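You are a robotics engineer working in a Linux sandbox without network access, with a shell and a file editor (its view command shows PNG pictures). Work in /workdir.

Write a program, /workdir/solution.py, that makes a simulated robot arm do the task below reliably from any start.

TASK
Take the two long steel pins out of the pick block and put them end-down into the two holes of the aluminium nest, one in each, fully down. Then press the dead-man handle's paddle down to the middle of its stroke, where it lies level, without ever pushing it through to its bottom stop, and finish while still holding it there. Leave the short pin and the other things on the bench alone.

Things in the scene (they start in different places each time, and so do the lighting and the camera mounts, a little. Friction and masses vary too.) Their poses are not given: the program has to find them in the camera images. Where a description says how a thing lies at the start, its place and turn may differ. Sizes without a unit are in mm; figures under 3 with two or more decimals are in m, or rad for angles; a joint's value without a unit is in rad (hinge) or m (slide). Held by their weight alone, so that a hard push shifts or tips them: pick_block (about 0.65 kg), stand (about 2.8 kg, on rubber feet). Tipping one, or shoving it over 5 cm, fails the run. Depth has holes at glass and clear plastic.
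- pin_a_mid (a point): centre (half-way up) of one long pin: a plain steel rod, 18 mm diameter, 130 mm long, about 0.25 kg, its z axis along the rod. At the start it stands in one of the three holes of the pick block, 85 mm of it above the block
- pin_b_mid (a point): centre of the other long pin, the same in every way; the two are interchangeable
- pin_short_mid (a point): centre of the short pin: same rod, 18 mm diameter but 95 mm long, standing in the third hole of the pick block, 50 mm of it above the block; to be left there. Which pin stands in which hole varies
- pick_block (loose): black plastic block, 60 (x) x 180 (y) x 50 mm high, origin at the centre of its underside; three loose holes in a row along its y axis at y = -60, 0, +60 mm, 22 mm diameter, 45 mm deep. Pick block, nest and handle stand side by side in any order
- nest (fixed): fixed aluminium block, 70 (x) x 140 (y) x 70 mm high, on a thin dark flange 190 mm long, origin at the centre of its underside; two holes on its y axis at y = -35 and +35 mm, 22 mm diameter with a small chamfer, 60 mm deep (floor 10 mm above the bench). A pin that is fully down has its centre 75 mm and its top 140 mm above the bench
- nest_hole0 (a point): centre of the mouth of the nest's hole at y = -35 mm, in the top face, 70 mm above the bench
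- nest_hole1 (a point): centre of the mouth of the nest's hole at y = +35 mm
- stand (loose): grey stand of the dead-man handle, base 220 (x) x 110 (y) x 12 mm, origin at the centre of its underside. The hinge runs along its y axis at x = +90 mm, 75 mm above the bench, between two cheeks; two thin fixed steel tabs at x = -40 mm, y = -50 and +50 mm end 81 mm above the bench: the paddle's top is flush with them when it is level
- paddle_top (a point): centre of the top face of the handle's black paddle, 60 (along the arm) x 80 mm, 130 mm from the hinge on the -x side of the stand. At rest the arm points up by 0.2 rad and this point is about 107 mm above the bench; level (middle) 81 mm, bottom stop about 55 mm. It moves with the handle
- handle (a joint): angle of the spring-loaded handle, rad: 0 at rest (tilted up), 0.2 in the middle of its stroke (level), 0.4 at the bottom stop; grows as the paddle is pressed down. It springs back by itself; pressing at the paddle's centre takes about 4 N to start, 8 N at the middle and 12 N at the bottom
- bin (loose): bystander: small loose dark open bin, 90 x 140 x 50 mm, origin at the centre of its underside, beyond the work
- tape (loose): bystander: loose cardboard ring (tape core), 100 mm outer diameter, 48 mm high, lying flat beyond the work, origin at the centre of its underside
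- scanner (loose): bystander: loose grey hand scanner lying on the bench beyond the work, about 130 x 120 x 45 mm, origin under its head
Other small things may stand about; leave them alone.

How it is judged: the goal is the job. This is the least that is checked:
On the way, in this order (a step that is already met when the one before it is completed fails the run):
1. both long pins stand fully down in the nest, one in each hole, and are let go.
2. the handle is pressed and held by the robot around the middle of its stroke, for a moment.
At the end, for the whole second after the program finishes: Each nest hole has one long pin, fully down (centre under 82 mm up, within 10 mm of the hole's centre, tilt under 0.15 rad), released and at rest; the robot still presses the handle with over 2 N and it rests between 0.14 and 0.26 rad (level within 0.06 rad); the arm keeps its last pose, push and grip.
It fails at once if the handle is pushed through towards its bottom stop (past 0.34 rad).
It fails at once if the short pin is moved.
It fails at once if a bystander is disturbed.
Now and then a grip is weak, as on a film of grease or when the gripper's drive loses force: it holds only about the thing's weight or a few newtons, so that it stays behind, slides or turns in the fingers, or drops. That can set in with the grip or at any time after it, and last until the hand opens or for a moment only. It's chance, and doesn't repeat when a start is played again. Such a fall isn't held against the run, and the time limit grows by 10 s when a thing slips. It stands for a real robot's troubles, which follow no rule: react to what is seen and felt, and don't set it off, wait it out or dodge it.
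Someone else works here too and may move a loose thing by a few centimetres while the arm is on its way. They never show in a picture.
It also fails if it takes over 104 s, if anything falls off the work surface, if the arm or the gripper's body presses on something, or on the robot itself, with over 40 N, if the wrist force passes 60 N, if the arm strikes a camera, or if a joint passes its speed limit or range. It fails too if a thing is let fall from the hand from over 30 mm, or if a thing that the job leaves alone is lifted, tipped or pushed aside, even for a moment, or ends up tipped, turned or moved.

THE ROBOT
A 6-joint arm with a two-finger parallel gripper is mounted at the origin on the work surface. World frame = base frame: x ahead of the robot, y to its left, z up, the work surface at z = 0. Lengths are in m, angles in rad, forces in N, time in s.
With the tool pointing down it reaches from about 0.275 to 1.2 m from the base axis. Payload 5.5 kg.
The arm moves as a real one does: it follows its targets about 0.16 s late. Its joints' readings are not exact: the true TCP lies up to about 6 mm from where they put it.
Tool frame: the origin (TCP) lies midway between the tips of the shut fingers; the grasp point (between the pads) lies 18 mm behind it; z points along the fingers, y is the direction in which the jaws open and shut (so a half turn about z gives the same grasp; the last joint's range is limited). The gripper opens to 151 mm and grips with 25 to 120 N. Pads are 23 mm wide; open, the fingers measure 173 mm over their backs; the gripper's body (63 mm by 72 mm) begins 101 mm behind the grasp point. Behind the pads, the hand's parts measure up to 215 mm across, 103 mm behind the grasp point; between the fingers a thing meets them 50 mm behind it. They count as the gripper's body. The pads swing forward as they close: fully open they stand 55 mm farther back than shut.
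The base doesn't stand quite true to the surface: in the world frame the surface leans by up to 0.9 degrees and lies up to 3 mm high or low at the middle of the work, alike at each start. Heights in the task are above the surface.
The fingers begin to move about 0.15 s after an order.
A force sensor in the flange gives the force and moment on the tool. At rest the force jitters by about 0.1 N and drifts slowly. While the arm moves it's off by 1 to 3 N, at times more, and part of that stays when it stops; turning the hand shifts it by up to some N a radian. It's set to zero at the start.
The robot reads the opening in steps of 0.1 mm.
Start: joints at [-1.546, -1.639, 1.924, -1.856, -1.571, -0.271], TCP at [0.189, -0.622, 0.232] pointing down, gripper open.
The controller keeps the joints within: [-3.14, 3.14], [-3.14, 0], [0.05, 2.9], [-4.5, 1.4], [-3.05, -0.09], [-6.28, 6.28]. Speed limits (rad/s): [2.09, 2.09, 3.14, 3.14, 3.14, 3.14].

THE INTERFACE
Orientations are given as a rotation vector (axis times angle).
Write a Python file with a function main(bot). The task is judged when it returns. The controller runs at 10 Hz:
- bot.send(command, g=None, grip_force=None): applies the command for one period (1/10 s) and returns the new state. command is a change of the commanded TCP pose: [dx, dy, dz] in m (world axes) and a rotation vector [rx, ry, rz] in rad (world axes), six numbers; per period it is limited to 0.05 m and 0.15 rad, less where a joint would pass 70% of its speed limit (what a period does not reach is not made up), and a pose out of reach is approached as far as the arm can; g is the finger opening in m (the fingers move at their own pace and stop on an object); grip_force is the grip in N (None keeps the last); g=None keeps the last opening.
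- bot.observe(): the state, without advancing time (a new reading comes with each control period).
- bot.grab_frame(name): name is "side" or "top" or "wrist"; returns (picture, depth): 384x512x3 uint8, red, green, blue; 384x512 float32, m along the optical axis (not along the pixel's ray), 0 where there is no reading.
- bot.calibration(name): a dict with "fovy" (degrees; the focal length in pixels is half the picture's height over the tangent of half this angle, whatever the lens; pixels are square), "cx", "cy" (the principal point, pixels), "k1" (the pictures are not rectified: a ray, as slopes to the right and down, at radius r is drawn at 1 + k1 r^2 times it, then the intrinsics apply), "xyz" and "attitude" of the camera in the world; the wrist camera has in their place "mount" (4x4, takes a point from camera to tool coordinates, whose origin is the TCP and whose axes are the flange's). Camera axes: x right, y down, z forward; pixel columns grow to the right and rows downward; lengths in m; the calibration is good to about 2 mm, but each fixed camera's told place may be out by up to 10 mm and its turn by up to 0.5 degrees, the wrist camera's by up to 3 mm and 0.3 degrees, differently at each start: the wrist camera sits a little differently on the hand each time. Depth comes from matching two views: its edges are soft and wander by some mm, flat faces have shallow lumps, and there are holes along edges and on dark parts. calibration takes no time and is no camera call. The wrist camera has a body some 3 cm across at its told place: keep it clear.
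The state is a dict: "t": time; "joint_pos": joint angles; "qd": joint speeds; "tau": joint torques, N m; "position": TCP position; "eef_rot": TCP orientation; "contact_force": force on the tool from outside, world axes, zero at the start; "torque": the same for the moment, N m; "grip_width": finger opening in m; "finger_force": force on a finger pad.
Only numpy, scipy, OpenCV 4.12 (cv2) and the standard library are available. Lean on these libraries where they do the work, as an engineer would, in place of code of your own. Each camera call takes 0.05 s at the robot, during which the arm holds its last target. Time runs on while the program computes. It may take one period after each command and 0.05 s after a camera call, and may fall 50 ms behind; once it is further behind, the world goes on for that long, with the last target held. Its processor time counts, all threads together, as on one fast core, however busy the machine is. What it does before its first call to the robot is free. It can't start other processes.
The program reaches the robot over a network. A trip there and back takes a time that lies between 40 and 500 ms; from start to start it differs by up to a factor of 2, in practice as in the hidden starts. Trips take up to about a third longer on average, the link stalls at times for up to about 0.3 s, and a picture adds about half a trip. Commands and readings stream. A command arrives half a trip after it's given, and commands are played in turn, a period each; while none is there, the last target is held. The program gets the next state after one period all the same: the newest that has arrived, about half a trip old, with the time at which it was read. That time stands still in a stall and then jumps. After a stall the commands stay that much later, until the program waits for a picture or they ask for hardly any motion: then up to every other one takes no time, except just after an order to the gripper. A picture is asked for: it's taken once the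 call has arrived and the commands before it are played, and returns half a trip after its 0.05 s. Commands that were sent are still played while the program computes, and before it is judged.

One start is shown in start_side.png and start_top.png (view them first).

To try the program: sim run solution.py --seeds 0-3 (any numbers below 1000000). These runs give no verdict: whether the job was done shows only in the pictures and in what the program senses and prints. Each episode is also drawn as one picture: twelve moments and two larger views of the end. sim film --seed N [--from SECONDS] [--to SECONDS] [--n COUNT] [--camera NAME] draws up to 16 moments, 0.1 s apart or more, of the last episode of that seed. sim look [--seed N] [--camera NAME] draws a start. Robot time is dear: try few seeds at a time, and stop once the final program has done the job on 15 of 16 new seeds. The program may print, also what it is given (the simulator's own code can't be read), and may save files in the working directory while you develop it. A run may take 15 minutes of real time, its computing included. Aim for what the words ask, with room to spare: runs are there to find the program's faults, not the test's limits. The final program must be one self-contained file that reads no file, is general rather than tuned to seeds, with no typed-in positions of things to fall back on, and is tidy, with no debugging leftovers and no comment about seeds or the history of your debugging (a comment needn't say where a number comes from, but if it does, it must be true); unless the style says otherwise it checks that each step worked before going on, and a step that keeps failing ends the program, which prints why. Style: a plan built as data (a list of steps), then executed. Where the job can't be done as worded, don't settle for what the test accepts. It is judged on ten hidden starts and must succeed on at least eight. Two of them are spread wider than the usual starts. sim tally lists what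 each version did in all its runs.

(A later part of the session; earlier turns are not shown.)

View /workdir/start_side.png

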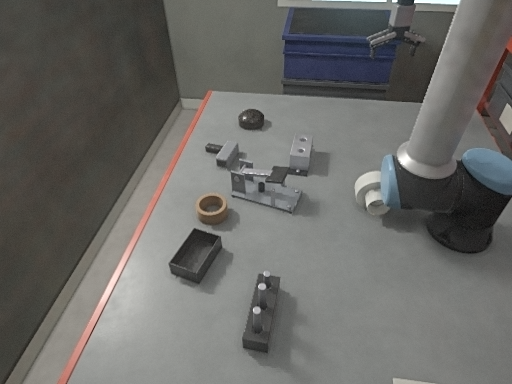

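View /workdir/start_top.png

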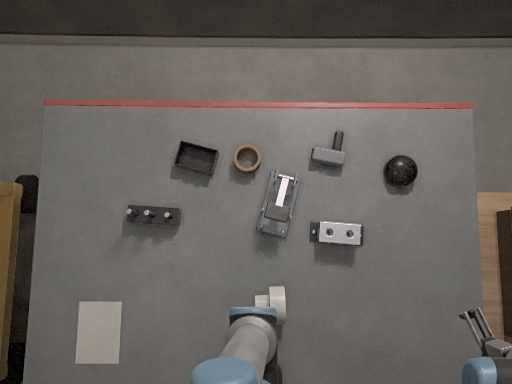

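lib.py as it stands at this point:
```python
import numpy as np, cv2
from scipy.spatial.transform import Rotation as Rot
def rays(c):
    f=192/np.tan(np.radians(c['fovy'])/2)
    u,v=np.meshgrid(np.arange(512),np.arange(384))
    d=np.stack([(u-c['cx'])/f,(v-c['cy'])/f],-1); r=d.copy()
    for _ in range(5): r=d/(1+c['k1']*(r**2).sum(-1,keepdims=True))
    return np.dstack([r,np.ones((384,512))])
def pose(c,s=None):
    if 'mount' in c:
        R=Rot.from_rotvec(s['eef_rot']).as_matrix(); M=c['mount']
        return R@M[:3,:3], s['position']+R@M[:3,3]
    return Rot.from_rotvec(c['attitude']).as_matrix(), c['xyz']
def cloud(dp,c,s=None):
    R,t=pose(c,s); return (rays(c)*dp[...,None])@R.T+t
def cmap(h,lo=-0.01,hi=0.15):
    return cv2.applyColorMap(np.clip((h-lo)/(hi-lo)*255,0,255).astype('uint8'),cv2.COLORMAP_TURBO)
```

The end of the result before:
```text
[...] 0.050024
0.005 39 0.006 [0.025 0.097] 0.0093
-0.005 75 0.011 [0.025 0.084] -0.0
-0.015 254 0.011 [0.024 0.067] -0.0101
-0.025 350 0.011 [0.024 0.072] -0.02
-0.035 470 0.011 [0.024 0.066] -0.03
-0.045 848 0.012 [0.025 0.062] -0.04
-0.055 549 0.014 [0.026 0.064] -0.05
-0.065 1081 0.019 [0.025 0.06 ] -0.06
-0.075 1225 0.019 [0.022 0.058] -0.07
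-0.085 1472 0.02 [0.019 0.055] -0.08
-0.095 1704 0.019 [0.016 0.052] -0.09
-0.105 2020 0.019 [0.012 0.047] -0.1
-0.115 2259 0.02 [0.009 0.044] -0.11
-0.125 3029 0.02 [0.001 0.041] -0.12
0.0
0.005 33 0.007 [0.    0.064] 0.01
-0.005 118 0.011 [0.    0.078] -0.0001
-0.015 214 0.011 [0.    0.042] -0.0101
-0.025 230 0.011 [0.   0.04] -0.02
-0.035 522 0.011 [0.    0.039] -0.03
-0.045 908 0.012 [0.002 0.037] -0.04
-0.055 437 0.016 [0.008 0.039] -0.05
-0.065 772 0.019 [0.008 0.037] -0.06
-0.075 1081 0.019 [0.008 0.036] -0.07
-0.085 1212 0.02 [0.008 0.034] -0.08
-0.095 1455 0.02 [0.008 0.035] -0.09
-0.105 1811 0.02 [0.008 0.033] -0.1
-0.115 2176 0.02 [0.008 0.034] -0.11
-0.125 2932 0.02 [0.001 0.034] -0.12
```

```bash
cd /workdir; cat > t2.py <<'E'
from lib import *
import pickle
L1,F1,c,o=pickle.load(open('data/p1.pkl','rb'))
L2,F2,c,o=pickle.load(open('data/p2.pkl','rb'))
M=c['mount']; out=[]
for n,(im,dp),s in (F1[0],F1[4],F2[4]):
    T=((rays(c)*dp[...,None])@M[:3,:3].T+M[:3,3])[dp>0]
    I=np.full((600,640,3),255,'uint8')
    for y in range(-80,81,10): cv2.line(I,(320+y*4,0),(320+y*4,600),(220,220,220) if y else (0,0,0))
    for z in range(-130,20,10): cv2.line(I,(0,520+z*4),(640,520+z*4),(220,220,220) if z else (0,0,0))
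    T=T[(T[:,2]<.019)&(T[:,2]>-.129)&(abs(T[:,1])<.079)]
    col=cmap(T[:,0:1],-.03,.03)[:,0]
    for p,k in zip(T,col): cv2.circle(I,(int(320+p[1]*4000),int(520+p[2]*4000)),1,k.tolist(),-1)
    out.append(I)
    A=T[(T[:,2]>-.03)&(T[:,2]<-.008)&(T[:,0]>.006)&(T[:,0]<.02)]; print(np.median(A[A[:,1]>0],0),np.median(A[A[:,1]<0],0))
cv2.imwrite('m.png',np.hstack(out))
E
python3 t2.py
```

View /workdir/m.png

```text
[ 0.00997278  0.02984145 -0.02010144] [ 0.01019712 -0.02849114 -0.02106598]
[ 0.01005482  0.00583405 -0.01954684] [ 0.01028178 -0.00431259 -0.01982272]
[ 0.00898018  0.01056722 -0.01989426] [ 0.00971465 -0.00894047 -0.01964709]
```

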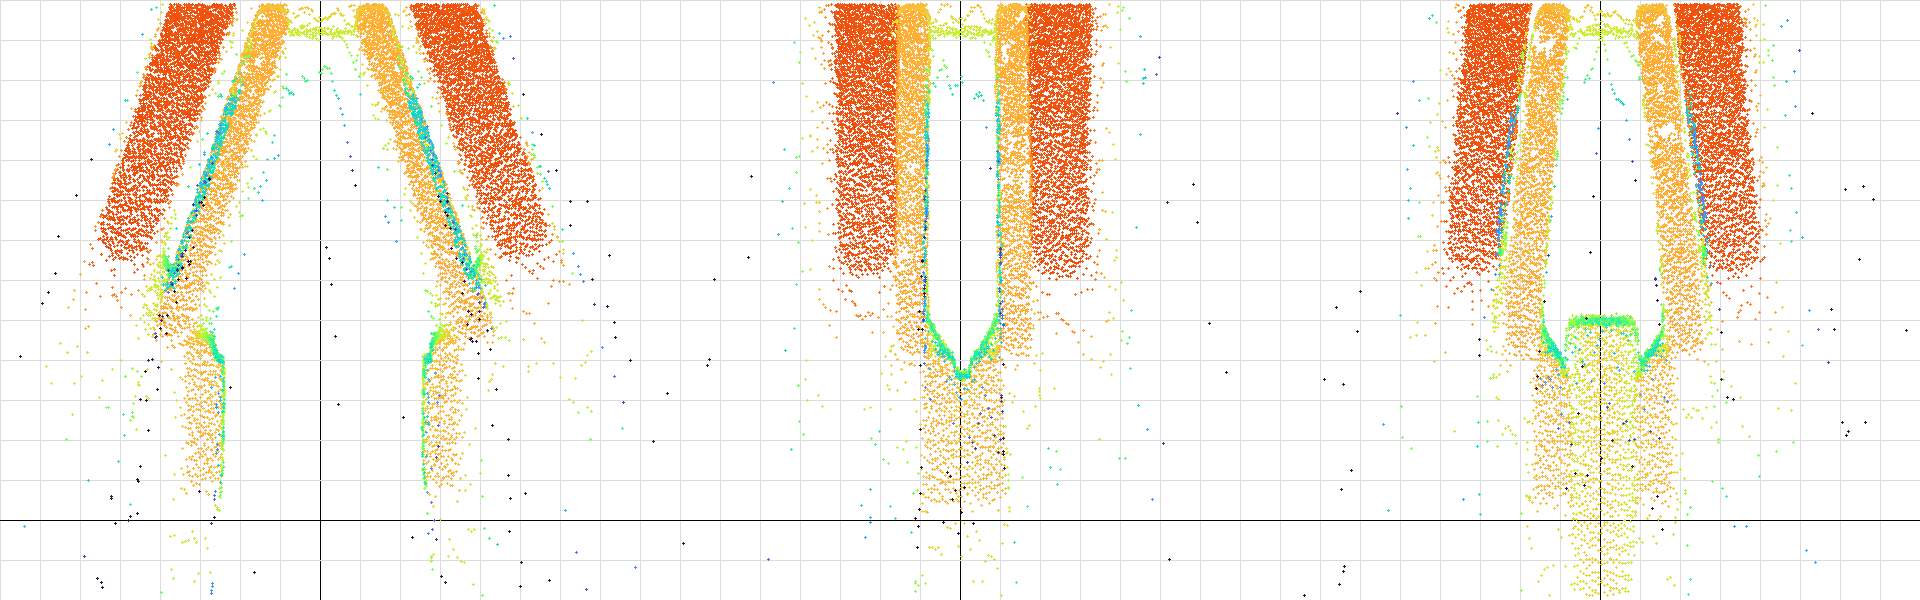

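```bash
cd /workdir; cat > solution.py <<'E'
"""Move the two long pins from the pick block into the nest, then hold the dead-man paddle level.

The job is the list PLAN near the end of the file. Every step checks its own result; a step that
fails names the step to go back to, and one that keeps failing ends the program.

All geometry is in the bench frame: the robot's world frame, tilted and shifted so that the
bench is the plane z = 0. Units are m, rad, N and s.
"""
from collections import Counter, namedtuple

import cv2
import numpy as np
from scipy import fft
from scipy.optimize import least_squares
from scipy.sparse.csgraph import connected_components
from scipy.spatial import cKDTree
from scipy.spatial.transform import Rotation

cv2.setNumThreads(1)

UP = np.array([0.0, 0.0, 1.0])
PERIOD = 0.1

# The parts.
PIN_RADIUS, PIN_LENGTH = 0.009, 0.130
BLOCK_TOP, BLOCK_FLOOR, BLOCK_HOLES = 0.050, 0.005, (-0.060, 0.0, 0.060)
NEST_TOP, NEST_FLOOR, NEST_HOLES = 0.070, 0.010, (-0.035, 0.035)
HINGE_X, HINGE_Z, PADDLE_ARM, PADDLE_RISE, HANDLE_LEVEL = 0.090, 0.075, 0.130, 0.006, 0.2

# The hand, as boxes in the tool frame: z from, z to, half size in x, size in y outside the opening.
HAND_BOXES = ((-0.040, 0.0, 0.012, 0.011), (-0.060, -0.040, 0.013, 0.019),
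              (-0.119, -0.060, 0.021, 0.034), (-0.300, -0.119, 0.045, 0.030))

# How the job is done.
TRAVEL_Z = 0.20           # fingertip height between stations, hand empty
CARRY_Z = 0.165           # height of a carried pin's lower end
GRIP_DEPTH = 0.050        # length of an upright pin behind the fingertips
JAW_OPEN = 0.044
CARRY_GRIP, SLANT_GRIP, LIGHT_GRIP = 50.0, 100.0, 25.0
CREEP = 0.006             # speed where a hard contact is expected
TOUCH = 6.0               # force that counts as contact
BUMP = 18.0               # force that stops a free move


class StepFailed(Exception):
    """A step did not reach its result."""


class PinLost(StepFailed):
    """The pin is no longer in the hand."""


# ---------------------------------------------------------------------------------- geometry

def unit(v):
    return v / np.linalg.norm(v)


def wrap(angle, period=2 * np.pi):
    return (angle + period / 2) % period - period / 2


def at_height(point, z):
    return np.array([point[0], point[1], z])


def hand_down(yaw, pitch=0.0):
    """Tool pointing down with its x axis at `yaw`, then pitched about the jaws' axis."""
    return Rotation.from_euler("ZXY", [yaw, np.pi, pitch])


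def hand_along(direction, yaw):
    """Tool pointing along `direction`, tilted the least way from hand_down(yaw)."""
    return Rotation.align_vectors([direction], [-UP])[0] * hand_down(yaw)


def tilt_and_yaw(rot):
    """Split a tool orientation so that it equals from_rotvec(tilt) * hand_down(yaw)."""
    tilt = Rotation.align_vectors([rot.apply(UP)], [-UP])[0]
    x_axis = (tilt.inv() * rot).apply([1.0, 0.0, 0.0])
    return tilt.as_rotvec(), np.arctan2(x_axis[1], x_axis[0])


class Pose(namedtuple("Pose", "x y yaw")):
    """Where a thing stands on the bench."""

    def point(self, x=0.0, y=0.0, z=0.0):
        c, s = np.cos(self.yaw), np.sin(self.yaw)
        return np.array([self.x + c * x - s * y, self.y + s * x + c * y, z])

    def local(self, points):
        c, s = np.cos(self.yaw), np.sin(self.yaw)
        dx, dy = points[..., 0] - self.x, points[..., 1] - self.y
        return c * dx + s * dy, c * dy - s * dx


class Pin(namedtuple("Pin", "top axis")):
    """A long pin: the centre of one end face, and the unit vector towards the other end."""

    def point(self, along):
        return self.top + along * self.axis

    def local(self, points):
        """Distance of points along the axis and away from it."""
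        d = points - self.top
        along = d @ self.axis
        return along, np.linalg.norm(d - along[:, None] * self.axis, axis=1)


def box_distance(x, y, size_x, size_y):
    return np.maximum(abs(x) - size_x / 2, abs(y) - size_y / 2)


def paddle_point(stand, angle):
    """Centre of the paddle's top face at a handle angle."""
    c, s = np.cos(HANDLE_LEVEL - angle), np.sin(HANDLE_LEVEL - angle)
    return stand.point(HINGE_X - PADDLE_ARM * c + PADDLE_RISE * s, 0.0,
                       HINGE_Z + PADDLE_ARM * s + PADDLE_RISE * c)


def in_hand(tool_points, opening, margin):
    """Which points, given in the tool frame, lie in the hand's outline grown by `margin`."""
    x, y, z = abs(tool_points[..., 0]), abs(tool_points[..., 1]), tool_points[..., 2]
    inside = np.zeros(x.shape, bool)
    for z0, z1, half_x, extra_y in HAND_BOXES:
        inside |= ((z > z0 - margin) & (z < z1 + margin) & (x < half_x + margin)
                   & (y < opening / 2 + extra_y + margin))
    return inside


# ---------------------------------------------------------------------------- shapes of things

def block_outline(x, y):
    return box_distance(x, y, 0.060, 0.180)


def nest_outline(x, y):
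    return np.maximum(box_distance(x, y, 0.070, 0.140), 0.0115 - np.hypot(x, abs(y) - NEST_HOLES[1]))


def paddle_outline(x, y):
    return np.minimum(box_distance(x + 0.036, y, 0.059, 0.080), box_distance(x - 0.03, y, 0.14, 0.030))


def paddle_height(x):
    return HINGE_Z + PADDLE_RISE / np.cos(HANDLE_LEVEL) + (HINGE_X - x) * np.tan(HANDLE_LEVEL)


def block_relief(x, y):
    return np.where(block_outline(x, y) < 0, BLOCK_TOP, 0.0), box_distance(x, y, 0.09, 0.21) < 0


def nest_relief(x, y):
    return np.where(nest_outline(x, y) < 0, NEST_TOP, 0.0), box_distance(x, y, 0.10, 0.17) < 0


def stand_relief(x, y):
    relief = np.where(box_distance(x, y, 0.22, 0.11) < 0, 0.012, 0.0)
    relief = np.where(paddle_outline(x, y) < 0, paddle_height(x), relief)
    relief[box_distance(x - HINGE_X, abs(y) - 0.04, 0.04, 0.012) < 0] = 0.09
    return relief, box_distance(x, y, 0.23, 0.12) < 0


class Shape:
    """A known thing: found roughly by its relief, then exactly by the outline of its top face."""

    CELL, CORNER, GRID = 0.005, np.array([0.15, -0.8]), (192, 320)
    REACH = 27

    def __init__(self, name, relief, outline, face_height, symmetry, ceiling):
        self.name, self.outline, self.face_height = name, outline, face_height
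        self.symmetry, self.ceiling = symmetry, ceiling
        self.yaws = np.arange(-symmetry / 2, symmetry / 2 - 1e-6, np.pi / 24)
        steps = np.arange(-self.REACH, self.REACH + 1) * self.CELL
        cells = np.dstack(np.meshgrid(steps, steps, indexing="ij"))
        self.kernels = []
        for yaw in self.yaws:
            heights, mask = relief(*Pose(0.0, 0.0, yaw).local(cells))
            self.area = mask.sum()
            self.kernels.append([self._kernel(mask * heights ** n) for n in range(3)])

    def _kernel(self, patch):
        grid = np.zeros(self.GRID, np.float32)
        grid[:len(patch), :len(patch)] = patch
        return fft.rfft2(np.roll(grid, -self.REACH, axis=(0, 1))).conj()

    def search(self, points, near=None):
        """The pose whose relief best matches the points, optionally close to an earlier pose."""
        cells = np.round((points[:, :2] - self.CORNER) / self.CELL).astype(int)
        keep = ((cells >= 0) & (cells < self.GRID)).all(axis=1)
        relief = np.full(self.GRID, -1.0, np.float32)
        np.maximum.at(relief, tuple(cells[keep].T), points[keep, 2])
        seen = relief > -1
        relief = np.clip(relief, 0, self.ceiling)
        seen_f, first_f, second_f = (fft.rfft2(seen * relief ** n) for n in range(3))
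        centres = self.CORNER + self.CELL * np.moveaxis(np.indices(self.GRID), 0, -1)
        allowed = True if near is None else np.hypot(*near.local(centres)) < 0.09
        best, pose = np.inf, None
        for yaw, (mask, first, second) in zip(self.yaws, self.kernels):
            if near is not None and abs(wrap(yaw - near.yaw, self.symmetry)) > 0.6:
                continue
            count = fft.irfft2(seen_f * mask)
            squares = fft.irfft2(second_f * mask - 2 * first_f * first + seen_f * second)
            error = np.where(allowed & (count > 0.4 * self.area), squares / np.maximum(count, 1), np.inf)
            cell = np.unravel_index(error.argmin(), self.GRID)
            if error[cell] < best:
                best, pose = error[cell], Pose(*centres[cell], yaw)
        if best > 0.035 ** 2:
            raise StepFailed(f"cannot find the {self.name}")
        if near is not None:
            pose = pose._replace(yaw=near.yaw + wrap(pose.yaw - near.yaw, self.symmetry))
        return pose

    def refine(self, view, pose, softness=(0.005, 0.0015)):
        """Fit the outline between the rays that end on the top face and those that pass it."""
        points = view.scene[np.hypot(*pose.local(view.scene)) < 0.2]
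        for soft in softness:
            above = points[:, 2] - self.face_height(pose.local(points)[0])
            eye_above = view.eye[2] - self.face_height(pose.local(view.eye)[0])
            on_face = abs(above) < 0.003
            reach = np.where(on_face, 1.0, eye_above / (eye_above - above))
            crossings = view.eye + (points - view.eye) * reach[:, None]
            use = np.flatnonzero((above < 0.003) & (abs(self.outline(*pose.local(crossings))) < 4 * soft))
            use = use[::1 + len(use) // 3000]
            if on_face[use].sum() < 150:
                raise StepFailed(f"cannot see the top of the {self.name}")
            xy, label = crossings[use], on_face[use]
            fit = least_squares(lambda p: 0.5 - 0.5 * np.tanh(self.outline(*Pose(*p).local(xy)) / soft) - label,
                                pose, x_scale=[0.001, 0.001, 0.02], max_nfev=10)
            pose = Pose(*fit.x)
        if np.mean(abs(fit.fun) > 0.5) > 0.25:
            raise StepFailed(f"what is seen does not fit the {self.name}")
        return pose

    def locate(self, view, near):
        return self.refine(view, self.search(view.scene[::2], near))


BLOCK = Shape("pick block", block_relief, block_outline, lambda x: BLOCK_TOP, np.pi, 0.075)
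NEST = Shape("nest", nest_relief, nest_outline, lambda x: NEST_TOP, np.pi, 0.15)
STAND = Shape("handle", stand_relief, paddle_outline, paddle_height, 2 * np.pi, 0.15)


# ------------------------------------------------------------------------------------ cameras

def pixel_rays(calibration, shape=(384, 512)):
    """The undistorted ray of every pixel, scaled to unit depth."""
    focal = shape[0] / 2 / np.tan(np.radians(calibration["fovy"]) / 2)
    matrix = np.array([[focal, 0, calibration["cx"]], [0, focal, calibration["cy"]], [0, 0, 1]])
    x, y = cv2.initInverseRectificationMap(matrix, np.array([calibration["k1"], 0, 0, 0]), None,
                                           np.eye(3), shape[::-1], cv2.CV_32FC1)
    return np.dstack([x, y, np.ones(shape)])


def fit_bench(points):
    """Coefficients (a, b, c) of the bench plane z = a x + b y + c."""
    points = points[abs(points[:, 2]) < 0.03]
    if len(points) < 200:
        raise StepFailed("cannot see the bench")
    design = np.c_[points[:, :2], np.ones(len(points))]
    plane = np.array([0.0, 0.0, np.median(points[:, 2])])
    for tolerance in (0.02, 0.008, 0.004):
        close = abs(design @ plane - points[:, 2]) < tolerance
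        plane = np.linalg.lstsq(design[close], points[close, 2], rcond=None)[0]
    return plane


def height_above(plane, points):
    return points[..., 2] - points[..., :2] @ plane[:2] - plane[2]


class WristView:
    """One depth picture from the wrist camera, taken with the arm at rest.

    `held` has every point in the tool frame. `grid` (by pixel) and `scene` (without the hand) have
    them in the bench frame, with z measured from the bench as it shows in this picture.
    """

    def __init__(self, arm, rays, mount):
        arm.settle()
        depth = arm.bot.grab_frame("wrist")[1]
        position, rot = arm.measured_pose()
        tool = (rays * depth[..., None]) @ mount[:3, :3].T + mount[:3, 3]
        hand = (depth > 0) & in_hand(tool, arm.opening, 0.006)
        self.valid = (depth > 0) & (cv2.dilate(hand.astype(np.uint8), np.ones((5, 5))) == 0)
        self.held = tool[depth > 0]
        self.grid = tool @ rot.as_matrix().T + position
        self.eye = position + rot.apply(mount[:3, 3])
        self.plane = fit_bench(self.grid[::4, ::4][self.valid[::4, ::4]])
        self.grid[..., 2] = height_above(self.plane, self.grid)
        self.eye[2] = height_above(self.plane, self.eye)
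        self.scene = self.grid[self.valid]

    def to_arm(self, point):
        """A point of this picture in the coordinates that the arm is commanded in."""
        return point + UP * (point[:2] @ self.plane[:2] + self.plane[2])


def jaw_centre(view):
    """Where the camera sees the middle between the open fingers, along the tool's y axis."""
    x, y, z = view.held.T
    fingers = (abs(x - 0.01) < 0.007) & (abs(y) < 0.045) & (z > -0.032) & (z < -0.012)
    sides = [y[fingers & (y * side > 0)] for side in (-1, 1)]
    if min(map(len, sides)) < 30:
        raise StepFailed("cannot see the fingers")
    return np.mean([np.median(side) for side in sides])


def pin_top(view, mouth):
    """Centre of the top face of the pin standing in the hole at `mouth`, or None."""
    near = view.scene[np.linalg.norm(view.scene[:, :2] - mouth[:2], axis=1) < 0.021]
    near = near[near[:, 2] > mouth[2] + 0.02]
    if len(near) < 60:
        return None
    face = near[near[:, 2] > np.percentile(near[:, 2], 85) - 0.003]
    face = face[np.linalg.norm(face - np.median(face, axis=0), axis=1) < 0.013]
    return face.mean(axis=0) if len(face) > 30 else None


def fit_rod(points, guess):
    """Move a pin's axis sideways and tilt it until its side runs through the points."""
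    sideways = np.linalg.svd(guess.axis[None])[2][1:]

    def moved(p):
        top, bottom = guess.top + p[:2] @ sideways, guess.point(PIN_LENGTH) + p[2:] @ sideways
        return Pin(top, unit(bottom - top))

    fit = least_squares(lambda p: moved(p).local(points)[1] - PIN_RADIUS, np.zeros(4),
                        loss="cauchy", f_scale=0.0006, x_scale=0.001, max_nfev=20)
    return moved(fit.x)


def held_pin(view, centre):
    """The pin between the fingers, in the tool frame."""
    points = view.held[(abs(view.held[:, 1] - centre) < 0.011) & (view.held[:, 2] > -0.062)]
    points = points[np.linalg.norm(points, axis=1) < PIN_LENGTH]
    ridge = abs(points[:, 1] - centre) < 0.004
    x, z = points[ridge, 0], points[ridge, 2] + 0.012
    # Hough transform for the line, seen along the jaws' axis, of the side facing the camera.
    pitches = np.arange(-0.5, 1.4, 0.02)
    votes = np.array([np.histogram(x * np.cos(a) - z * np.sin(a), 30, (-0.02, 0.04))[0] for a in pitches])
    row, column = np.unravel_index(votes.argmax(), votes.shape)
    pitch, offset = pitches[row], -0.019 + 0.002 * column - PIN_RADIUS
    axis = np.array([np.sin(pitch), 0.0, np.cos(pitch)])
    pin = Pin(np.array([offset * axis[2], centre, -0.012 - offset * axis[0]]) - 0.03 * axis, axis)
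    along, away = pin.local(points)
    side = (abs(away - PIN_RADIUS) < 0.003) & (ridge | (points[:, 2] > 0.004)) & (along < 0.1)
    if side.sum() < 200:
        raise StepFailed("cannot see the pin in the hand")
    pin = fit_rod(points[side], pin)
    along, away = pin.local(points[ridge])
    return Pin(pin.point(np.percentile(along[away < PIN_RADIUS + 0.0015], 2)), pin.axis)


def loose_pins(view):
    """Long pins seen from the side: places where the surface normals meet in a line of that length."""
    weight = view.valid.astype(float)
    smooth = cv2.GaussianBlur(view.grid * weight[..., None], (0, 0), 1.2)
    smooth /= np.maximum(cv2.GaussianBlur(weight, (0, 0), 1.2), 1e-6)[..., None]
    raised = view.valid & (view.grid[..., 2] > 0.007) & (view.grid[..., 2] < 0.22)
    normals = np.cross(np.gradient(smooth, axis=0)[raised], np.gradient(smooth, axis=1)[raised])
    normals /= np.maximum(np.linalg.norm(normals, axis=1, keepdims=True), 1e-12)
    return []


def handle_angle(view, stand):
    """The handle's angle, from the height of the paddle on both sides of the fingers."""
    x, y = stand.local(view.scene)
    z = view.scene[:, 2]
    paddle = (abs(x + 0.032) < 0.018) & (abs(y) < 0.033) & (z > 0.045) & (z < 0.12)
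    if paddle.sum() < 200:
        raise StepFailed("cannot see the paddle")
    out, rise = HINGE_X - x[paddle], z[paddle] - HINGE_Z
    return HANDLE_LEVEL - np.median(np.arctan2(rise, out) - np.arcsin(PADDLE_RISE / np.hypot(out, rise)))


# ---------------------------------------------------------------------------------------- arm

class Arm:
    """Motion and touch. `position` and `rot` are the commanded tool pose in the bench frame."""

    def __init__(self, bot):
        self.bot, self.state = bot, bot.observe()
        self.bench_rot, self.bench_origin = Rotation.identity(), np.zeros(3)
        self.position, self.rot = self.measured_pose()
        self.carrying = False

    @property
    def opening(self):
        return self.state["grip_width"]

    @property
    def force(self):
        return self.bench_rot.inv().apply(self.state["contact_force"])

    @property
    def yaw(self):
        return tilt_and_yaw(self.rot)[1]

    def measured_pose(self):
        back = self.bench_rot.inv()
        return (back.apply(self.state["position"] - self.bench_origin),
                back * Rotation.from_rotvec(self.state["eef_rot"]))

    def level_with(self, plane):
        """Make a plane, given in the present frame, the frame's z = 0."""
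        self.bench_origin = self.bench_origin + self.bench_rot.apply(plane[2] * UP)
        self.bench_rot = self.bench_rot * Rotation.align_vectors([[-plane[0], -plane[1], 1.0]], [UP])[0]
        self.position, self.rot = self.measured_pose()

    def send(self, position, rot, opening=None, grip=None):
        change = [position - self.position, (rot * self.rot.inv()).as_rotvec()]
        self.state = self.bot.send(self.bench_rot.apply(change).ravel(), g=opening, grip_force=grip)
        self.position, self.rot = position, rot
        if self.carrying and self.opening < PIN_RADIUS:
            self.carrying = False
            raise PinLost("the pin slipped out of the fingers")

    def hold(self, opening=None, grip=None):
        self.send(self.position, self.rot, opening, grip)

    def mean_force(self, periods=3):
        readings = []
        for _ in range(periods):
            self.hold()
            readings.append(self.force)
        return np.mean(readings, axis=0)

    def settle(self):
        """Wait until the arm rests at its target; if it stays short of it, start from where it is."""
        for _ in range(25):
            position, rot = self.measured_pose()
            error = np.linalg.norm(position - self.position) + 0.2 * (rot * self.rot.inv()).magnitude()
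            if abs(self.state["qd"]).max() < 0.012 and error < 0.0015:
                return
            self.hold()
        self.position, self.rot = self.measured_pose()
        raise StepFailed("the arm did not reach its target")

    def move(self, position, rot=None, speed=0.4, opening=None):
        """Move smoothly through free space, on an arc about the base. Does not wait for the arm."""
        rot = self.rot if rot is None else rot
        start, goal = (np.r_[np.hypot(p[0], p[1]), np.arctan2(p[1], p[0]), p[2], np.hstack(tilt_and_yaw(r))]
                       for p, r in ((self.position, self.rot), (position, rot)))
        change = goal - start
        change[6] = wrap(change[6])
        last_joint = self.state["joint_pos"][5] + change[1] - change[6]
        if abs(last_joint) > 5.0:
            change[6] += np.copysign(2 * np.pi, last_joint)
        length = np.linalg.norm(change[:3] * [1, max(start[0], goal[0]), 1])
        turn = max(np.linalg.norm(change[3:]), abs(change[1]), 0.7 * abs(change[6] - change[1]))
        duration = max(1.5 * length / speed, 1.5 * turn / 1.2, np.sqrt(5 * length), np.sqrt(1.5 * turn))
        count, quiet = int(duration / PERIOD) + 1, self.force
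        for u in np.arange(1, count + 1) / count:
            p = start + change * u * u * (3 - 2 * u)
            self.send(np.array([p[0] * np.cos(p[1]), p[0] * np.sin(p[1]), p[2]]),
                      Rotation.from_rotvec(p[3:6]) * hand_down(p[6]), opening)
            if np.linalg.norm(self.force - quiet) > BUMP + np.linalg.norm(quiet):
                self.back_off()
                raise StepFailed("bumped into something")

    def back_off(self):
        """Take back the part of the command that the arm has not made."""
        self.send(*self.measured_pose())

    def feel(self, goal, speed, zero, limit=TOUCH, give=False):
        """Go straight to `goal`; stop and return True on meeting `limit` more force than `zero`.

        The command never runs far ahead of the newest reading, so that a stall of the link cannot
        drive the arm blindly on. With `give` the path yields to sideways forces.
        """
        direction = unit(goal - self.position)
        left = np.linalg.norm(goal - self.position)
        while left > 0:
            lead = (self.position - self.measured_pose()[0]) @ direction
            advance = min(left, speed * PERIOD) * (0.2 if lead > 0.35 * speed + 0.0005 else 1.0)
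            advance = left if left < 0.0002 else advance
            push = self.force - zero
            sideways = push - (push @ direction) * direction
            shift = 0.00003 * np.clip(sideways, -15, 15) * (give and np.linalg.norm(sideways) > 3.5)
            self.send(self.position + advance * direction + shift, self.rot)
            left -= advance
            if (zero - self.force) @ direction > limit:
                self.back_off()
                return True
        return False

    def jaws(self, opening, grip=None):
        """Move the fingers and wait until they are there or press on something."""
        for _ in range(25):
            before = self.state
            self.hold(opening, grip)
            stopped = self.state["t"] > before["t"] and abs(self.opening - before["grip_width"]) < 0.0003
            pressing = opening < self.opening and stopped and self.state["finger_force"] > 0.5
            if pressing or abs(self.opening - opening) < 0.002:
                return
        raise StepFailed("the fingers do not move")

    def rise(self, z):
        if self.position[2] < z:
            self.move(at_height(self.position, z))

    def travel(self, position, rot, opening=None):
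        """Go up, across and down to a pose."""
        if np.linalg.norm(position[:2] - self.position[:2]) > 0.06:
            self.rise(TRAVEL_Z)
            self.move(at_height(position, max(position[2], TRAVEL_Z)), rot, opening=opening)
        self.move(position, rot, opening=opening)


# -------------------------------------------------------------------------------------- steps

class Job:
    """What is known about the scene, and the steps of the plan."""

    def __init__(self, bot):
        self.bot, self.arm = bot, Arm(bot)
        wrist = bot.calibration("wrist")
        self.rays, self.mount = pixel_rays(wrist), wrist["mount"]
        self.block = self.nest = self.stand = None
        self.jaw_centre = 0.0
        self.free_holes = list(NEST_HOLES)
        self.grasp = None           # tool position and orientation at which to take the pin
        self.source = None          # the pin, as it stood or lay before it was taken
        self.pin = None             # the pin in the tool frame
        self.mouth = None           # mouth of the hole it goes into
        self.lost_at = None
        self.misses = 0

    def look(self):
        return WristView(self.arm, self.rays, self.mount)

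    def along_row(self, pose):
        """The hand's yaw, nearest to its present one, at which the jaws open across a row of holes."""
        return self.arm.yaw + wrap(pose.yaw + np.pi / 2 - self.arm.yaw, np.pi)

    def look_down_on(self, point, yaw, height, opening=JAW_OPEN):
        """Look at a place with the fingers drawn back from it."""
        self.arm.travel(Pose(*point[:2], yaw).point(-0.04, 0.0, height), hand_down(yaw), opening)
        return self.look()

    def survey(self):
        calibration = self.bot.calibration("top")
        depth = self.bot.grab_frame("top")[1]
        points = (pixel_rays(calibration) * depth[..., None])[depth > 0]
        points = Rotation.from_rotvec(calibration["attitude"]).apply(points) + calibration["xyz"]
        points = points[(points[:, 0] > 0.15) & (np.hypot(points[:, 0], points[:, 1]) < 1.1)]
        points[:, 2] = height_above(fit_bench(points[::5]), points)
        points = points[points[:, 2] > -0.03]
        self.block, self.nest, self.stand = (shape.search(points) for shape in (BLOCK, NEST, STAND))

    def measure_nest(self):
        view = self.look_down_on(self.nest.point(), self.along_row(self.nest), TRAVEL_Z)
        self.arm.level_with(view.plane)
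        view = self.look()
        self.jaw_centre = jaw_centre(view)
        self.nest = NEST.locate(view, self.nest)

    def long_pins_in_block(self, view):
        self.block = BLOCK.locate(view, self.block)
        pins = []
        for y in BLOCK_HOLES:
            top = pin_top(view, self.block.point(0.0, y, BLOCK_TOP))
            if top is not None and abs(top[2] - BLOCK_FLOOR - PIN_LENGTH) < 0.012:
                pivot = self.block.point(0.0, y, (BLOCK_TOP + BLOCK_FLOOR) / 2)
                pins.append(Pin(view.to_arm(top), unit(pivot - top)))
        return pins

    def find_pin(self):
        self.misses = 0
        view = self.look_down_on(self.block.point(), self.along_row(self.block), TRAVEL_Z)
        pins = self.long_pins_in_block(view)
        if not pins:
            raise StepFailed("no long pin to be found")
        self.source = min(pins, key=lambda pin: np.linalg.norm(pin.top - self.nest.point()))

    def tool_position(self, seen, rot):
        """The tool position that puts the middle of the jaws on a point seen by the wrist camera."""
        return seen - rot.apply([0.0, self.jaw_centre, 0.0])

    def reach_pin(self):
        arm = self.arm
        for _ in range(4):
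            rot = hand_along(self.source.axis, self.along_row(self.block))
            arm.move(self.tool_position(self.source.point(-0.012), rot), rot)
            pins = self.long_pins_in_block(self.look())
            if not pins:
                raise StepFailed("the pin has gone from the block")
            expected = self.source.top
            self.source = min(pins, key=lambda pin: np.linalg.norm(pin.top - expected))
            if np.linalg.norm(self.source.top - expected) < 0.004:
                break
        else:
            raise StepFailed("the pin does not stay in place")
        rot = hand_along(self.source.axis, self.along_row(self.block))
        arm.move(self.tool_position(self.source.point(GRIP_DEPTH), rot), rot, speed=0.1)
        top = pin_top(self.look_past_hand(), at_height(self.source.top, BLOCK_TOP))

    def look_past_hand(self):
        return self.look()

    def grip_pin(self):
        arm = self.arm
        arm.jaws(0.0, CARRY_GRIP)
        if abs(arm.opening - 2 * PIN_RADIUS) > 0.005:
            self.let_go()
            raise StepFailed("the fingers did not close on the pin")
        arm.carrying = True

    def lift_pin(self):
        arm = self.arm
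        start = arm.position
        arm.move(start - 0.035 * self.source.axis, speed=0.15)
        self.pin = held_pin(self.look(), self.jaw_centre)
        slid = self.pin.top[2] + GRIP_DEPTH
        if slid > 0.006:
            arm.move(start - min(slid + 0.003, 0.035) * self.source.axis, speed=0.1)
            self.let_go()
            raise StepFailed("the pin slides in the fingers")

    def pose_for_tip(self, tip, yaw):
        """The tool pose that holds the pin upright with its lower end at `tip`."""
        rot = hand_down(yaw, -np.arctan2(self.pin.axis[0], self.pin.axis[2]))
        return tip - rot.apply(self.pin.point(PIN_LENGTH)), rot

    def carry_pin(self):
        arm = self.arm
        self.mouth = self.nest.point(0.0, self.free_holes[0], NEST_TOP)
        position, rot = self.pose_for_tip(at_height(self.mouth, CARRY_Z), self.along_row(self.nest))
        arm.rise(position[2])
        arm.move(position, rot)

    def align_pin(self):
        arm = self.arm
        for gap in (0.012, 0.003):
            view = self.look()
            self.pin = held_pin(view, self.jaw_centre)
            self.nest = NEST.refine(view, self.nest)
            self.mouth = view.to_arm(self.nest.point(0.0, self.free_holes[0], NEST_TOP))
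            arm.move(*self.pose_for_tip(self.mouth + gap * UP, arm.yaw), speed=0.15)

    def insert_pin(self):
        arm = self.arm
        arm.hold(0.0, LIGHT_GRIP)
        arm.settle()
        zero, level = arm.mean_force(2), arm.position[2] - 0.003
        full = NEST_TOP - NEST_FLOOR
        for depth, speed, limit in ((0.005, CREEP, 10.0), (full - 0.005, 0.04, 10.0), (full + 0.005, CREEP, TOUCH)):
            if arm.feel(at_height(arm.position, level - depth), speed, zero, limit, give=True):
                break
        if level - arm.position[2] < full - 0.01:
            raise StepFailed("the pin does not go into the hole")

    def let_go(self):
        arm = self.arm
        arm.carrying = False
        arm.jaws(JAW_OPEN)
        arm.move(arm.position - 0.07 * arm.rot.apply(UP))

    def check_nest(self, wanted):
        view = self.look_down_on(self.nest.point(), self.along_row(self.nest), TRAVEL_Z)
        self.free_holes = []
        for y in NEST_HOLES:
            top = pin_top(view, self.nest.point(0.0, y, NEST_TOP))
            if top is None or abs(top[2] - NEST_FLOOR - PIN_LENGTH) > 0.004:
                self.free_holes.append(y)
        if len(NEST_HOLES) - len(self.free_holes) < wanted:
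            raise StepFailed("the pin is not fully down in the nest")

    def find_paddle(self):
        arm = self.arm
        for height in (0.06, 0.02, 0.02, 0.02, 0.02):
            expected = paddle_point(self.stand, 0.0)
            arm.travel(expected + height * UP, hand_down(self.stand.yaw), opening=0.0)
            view = self.look()
            self.stand = STAND.locate(view, self.stand)
            if height < 0.03 and np.linalg.norm(paddle_point(self.stand, 0.0) - expected) < 0.005:
                return
        raise StepFailed("the handle does not stay in place")

    def press_paddle(self):
        arm = self.arm
        zero = arm.mean_force()
        arm.move(paddle_point(self.stand, 0.0) + 0.008 * UP)
        if arm.feel(paddle_point(self.stand, 0.15), 0.02, zero, 16.0):
            raise StepFailed("the paddle resists too much")
        for _ in range(5):
            angle = handle_angle(self.look(), self.stand)
            push = (arm.mean_force() - zero)[2]
            if push < 3.0 or angle < 0.03:
                raise StepFailed("the fingers are not on the paddle")
            if abs(angle - HANDLE_LEVEL) < 0.012:
                print(f"handle held at {angle:.3f} rad with {push:.1f} N")
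                return
            arm.move(arm.position + PADDLE_ARM * np.clip(angle - HANDLE_LEVEL, -0.07, 0.07) * UP, speed=0.02)
        raise StepFailed("the paddle does not come level")


# --------------------------------------------------------------------------------------- plan

Step = namedtuple("Step", "name action args on_failure on_loss tries", defaults=((), None, None, 3))


def pin_steps(n):
    find, align, check = f"find pin {n}", f"align pin {n}", f"check pin {n}"
    return [
        Step(find, Job.find_pin),
        Step(f"reach pin {n}", Job.reach_pin, on_failure=find),
        Step(f"grip pin {n}", Job.grip_pin, on_failure=find),
        Step(f"lift pin {n}", Job.lift_pin, on_failure=find, on_loss=find),
        Step(f"carry pin {n}", Job.carry_pin, on_loss=find),
        Step(align, Job.align_pin, on_loss=check),
        Step(f"insert pin {n}", Job.insert_pin, on_failure=align, on_loss=check),
        Step(f"let go of pin {n}", Job.let_go),
        Step(check, Job.check_nest, (n,), on_failure=find),
    ]


PLAN = [
    Step("survey the bench", Job.survey),
    Step("measure the nest", Job.measure_nest),
    *pin_steps(1),
    *pin_steps(2),
    Step("find the paddle", Job.find_paddle),
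    Step("press the paddle", Job.press_paddle, on_failure="find the paddle"),
]


def main(bot):
    job, failures = Job(bot), Counter()
    names = [step.name for step in PLAN]
    index = 0
    while index < len(PLAN):
        step = PLAN[index]
        try:
            step.action(job, *step.args)
            index += 1
        except StepFailed as failure:
            failures[step.name] += 1
            print(f"{job.arm.state['t']:.1f} s, {step.name}: {failure}")
            if failures[step.name] >= step.tries:
                print(f"giving up: '{step.name}' failed {step.tries} times")
                return
            resume = step.on_loss if isinstance(failure, PinLost) else step.on_failure
            index = names.index(resume or step.name)
    print(f"done after {job.arm.state['t']:.1f} s")
E
cat > wrap.py <<'E'

# ---- dev wrapper
import pickle as _pk, time as _tm, traceback as _tb
_main=main
class _Rec:
    def __init__(s,b): s.b=b; s.L=[]; s.F=[]; s.step=''; s.job=None
    def observe(s): return s.b.observe()
    def calibration(s,n): return s.b.calibration(n)
    def send(s,c,g=None,grip_force=None):
        st=s.b.send(c,g=g,grip_force=grip_force); s.L.append((s.step,np.array(c),g,st)); return st
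    def grab_frame(s,n):
        f=s.b.grab_frame(n); a=s.job.arm
        s.F.append(dict(step=s.step,cam=n,f=f,state=a.state,br=a.bench_rot.as_rotvec(),bo=a.bench_origin,block=s.job.block and tuple(s.job.block),nest=s.job.nest and tuple(s.job.nest),stand=s.job.stand and tuple(s.job.stand))); return f
VERB=True
HOOK=None
def main(bot):
    r=_Rec(bot); T=[]
    def w(st):
        def f(job,*a):
            r.step=st.name; r.job=job; T.append('%s@%.1f'%(st.name.replace(' pin ','').replace(' the ',' '),job.arm.state['t']))
            if HOOK: HOOK(st.name,job)
            st.action(job,*a)
            if VERB and st.name.split()[0] in('measure','lift','align','insert'): print(' ',st.name,'nest',(np.array(job.nest)*1000).round(1),'jc %.1f'%(job.jaw_centre*1000),job.pin and ((job.pin.top*1000).round(1),job.pin.axis.round(3)))
        return st._replace(action=f)
    PLAN[:]=[w(s) for s in PLAN]
    try: _main(r)
    except Exception: print(_tb.format_exc())
    if VERB: print(' '.join(T))
    for k in dict.fromkeys(l[0] for l in r.L):
        if k.startswith('insert'):
            f=np.array([l[3]['contact_force'] for l in r.L if l[0]==k]); f-=f[3] if len(f)>3 else f[0]; print(' ',k,'max lat %.1f  z %.1f'%(np.hypot(f[:,0],f[:,1]).max(),f[:,2].max()))
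    fn='data/r_%d.pkl'%(int(r.F[0]['f'][1].sum()*7+_tm.time()*1000)%100000); print(fn)
    _pk.dump(dict(L=r.L,F=r.F,cal={n:bot.calibration(n) for n in('wrist','top','side')}),open(fn,'wb'))
E
cat solution.py wrap.py > dev.py; python3 -c "
import time;t=time.time()
import solution as S,pickle,lib,numpy as np;print(time.time()-t)
L,F,c,o=pickle.load(open('data/p2.pkl','rb')); t=time.time(); r=S.pixel_rays(c);print(time.time()-t, abs(r-lib.rays(c)).max())
print(S.hand_down(.3,-.5).as_matrix().round(2), S.tilt_and_yaw(S.hand_down(.3,-.5)),S.tilt_and_yaw(S.hand_down(2.3)))
" && sim run dev.py --seeds 0-1
```

```text
6.314480304718018
1.535130262374878 2.9802069145823396e-08
[[ 0.84  0.3  -0.46]
 [ 0.26 -0.96 -0.14]
 [-0.48  0.   -0.88]] (array([-0.1477601 ,  0.47766824,  0.        ]), np.float64(0.30000000000000004)) (array([ 8.15952797e-17, -9.13225501e-17,  0.00000000e+00]), np.float64(2.3))
seed 0: ran (51.28 s, 0.6 s of it while the program computed)
  peaks (forces smoothed over 0.04 s; joint_speed as a share of its limit): {'wrist_N': 16.5, 'joint_speed': 0.29}
  printed:
      measure the nest nest [650.8 -54.2 167.1] jc 0.9 None
      lift pin 1 nest [650.8 -54.2 167.1] jc 0.9 (array([ -1.7,   0.6, -50.4]), array([ 0.005, -0.001,  1.   ]))
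      align pin 1 nest [649.6 -54.7 176. ] jc 0.9 (array([ -1.5,   0.5, -50.5]), array([0.003, 0.003, 1.   ]))
      insert pin 1 nest [649.6 -54.7 176. ] jc 0.9 (array([ -1.5,   0.5, -50.5]), array([0.003, 0.003, 1.   ]))
      lift pin 2 nest [649.6 -54.7 176. ] jc 0.9 (array([ -1.9,   0.9, -50.5]), array([ 0.011, -0.004,  1.   ]))
      align pin 2 nest [650.2 -53.2 166.8] jc 0.9 (array([ -2.1,   1. , -50.5]), array([ 0.012, -0.005,  1.   ]))
      insert pin 2 nest [650.2 -53.2 166.8] jc 0.9 (array([ -2.1,   1. , -50.5]), array([ 0.012, -0.005,  1.   ]))
    handle held at 0.198 rad with 8.5 N
    done after 49.9 s
    survey bench@0.0 measure nest@0.0 find1@4.1 reach1@6.3 grip1@9.1 lift1@9.9 carry1@10.8 align1@12.9 insert1@15.4 let go of1@20.1 check1@21.1 find2@22.8 reach2@24.6 grip2@27.9 lift2@28.8 carry2@29.8 align2@32.0 insert2@34.7 let go of2@39.3 check2@40.4 find paddle@41.3 press paddle@45.3
      insert pin 1 max lat 2.1  z 6.5
      insert pin 2 max lat 4.0  z 16.7
    data/r_25408.pkl
seed 1: ran (50.89 s, 0.29 s of it while the program computed)
  peaks (forces smoothed over 0.04 s; joint_speed as a share of its limit): {'wrist_N': 21.14, 'joint_speed': 0.29}
  printed:
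      measure the nest nest [ 586.9 -387.6  -57.9] jc -1.6 None
      lift pin 1 nest [ 586.9 -387.6  -57.9] jc -1.6 (array([ -1.8,  -2.2, -50.6]), array([0.009, 0.006, 1.   ]))
      align pin 1 nest [ 586.1 -388.2  -56.8] jc -1.6 (array([ -1.5,  -2.5, -47.9]), array([-0.002,  0.01 ,  1.   ]))
      insert pin 1 nest [ 586.1 -388.2  -56.8] jc -1.6 (array([ -1.5,  -2.5, -47.9]), array([-0.002,  0.01 ,  1.   ]))
      lift pin 2 nest [ 586.1 -388.2  -56.8] jc -1.6 (array([ -1.7,  -1.9, -50.6]), array([0.014, 0.004, 1.   ]))
      align pin 2 nest [ 586.6 -386.7  -54.2] jc -1.6 (array([ -1.5,  -2.4, -50.7]), array([0.013, 0.011, 1.   ]))
      insert pin 2 nest [ 586.6 -386.7  -54.2] jc -1.6 (array([ -1.5,  -2.4, -50.7]), array([0.013, 0.011, 1.   ]))
    handle held at 0.200 rad with 9.1 N
    done after 49.5 s
    survey bench@0.0 measure nest@0.0 find1@2.8 reach1@5.6 grip1@8.6 lift1@9.3 carry1@10.2 align1@12.7 insert1@15.1 let go of1@19.7 check1@20.8 find2@22.4 reach2@24.7 grip2@27.4 lift2@28.3 carry2@29.2 align2@31.7 insert2@34.1 let go of2@38.6 check2@39.7 find paddle@40.6 press paddle@45.4
      insert pin 1 max lat 3.1  z 14.3
      insert pin 2 max lat 3.6  z 18.4
    data/r_25408.pkl
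seed 0 drawn, picture: /workdir/pics/film_6_0.png
seed 1 drawn, picture: /workdir/pics/film_6_1.png
2 run
```

View /workdir/pics/film_6_0.png

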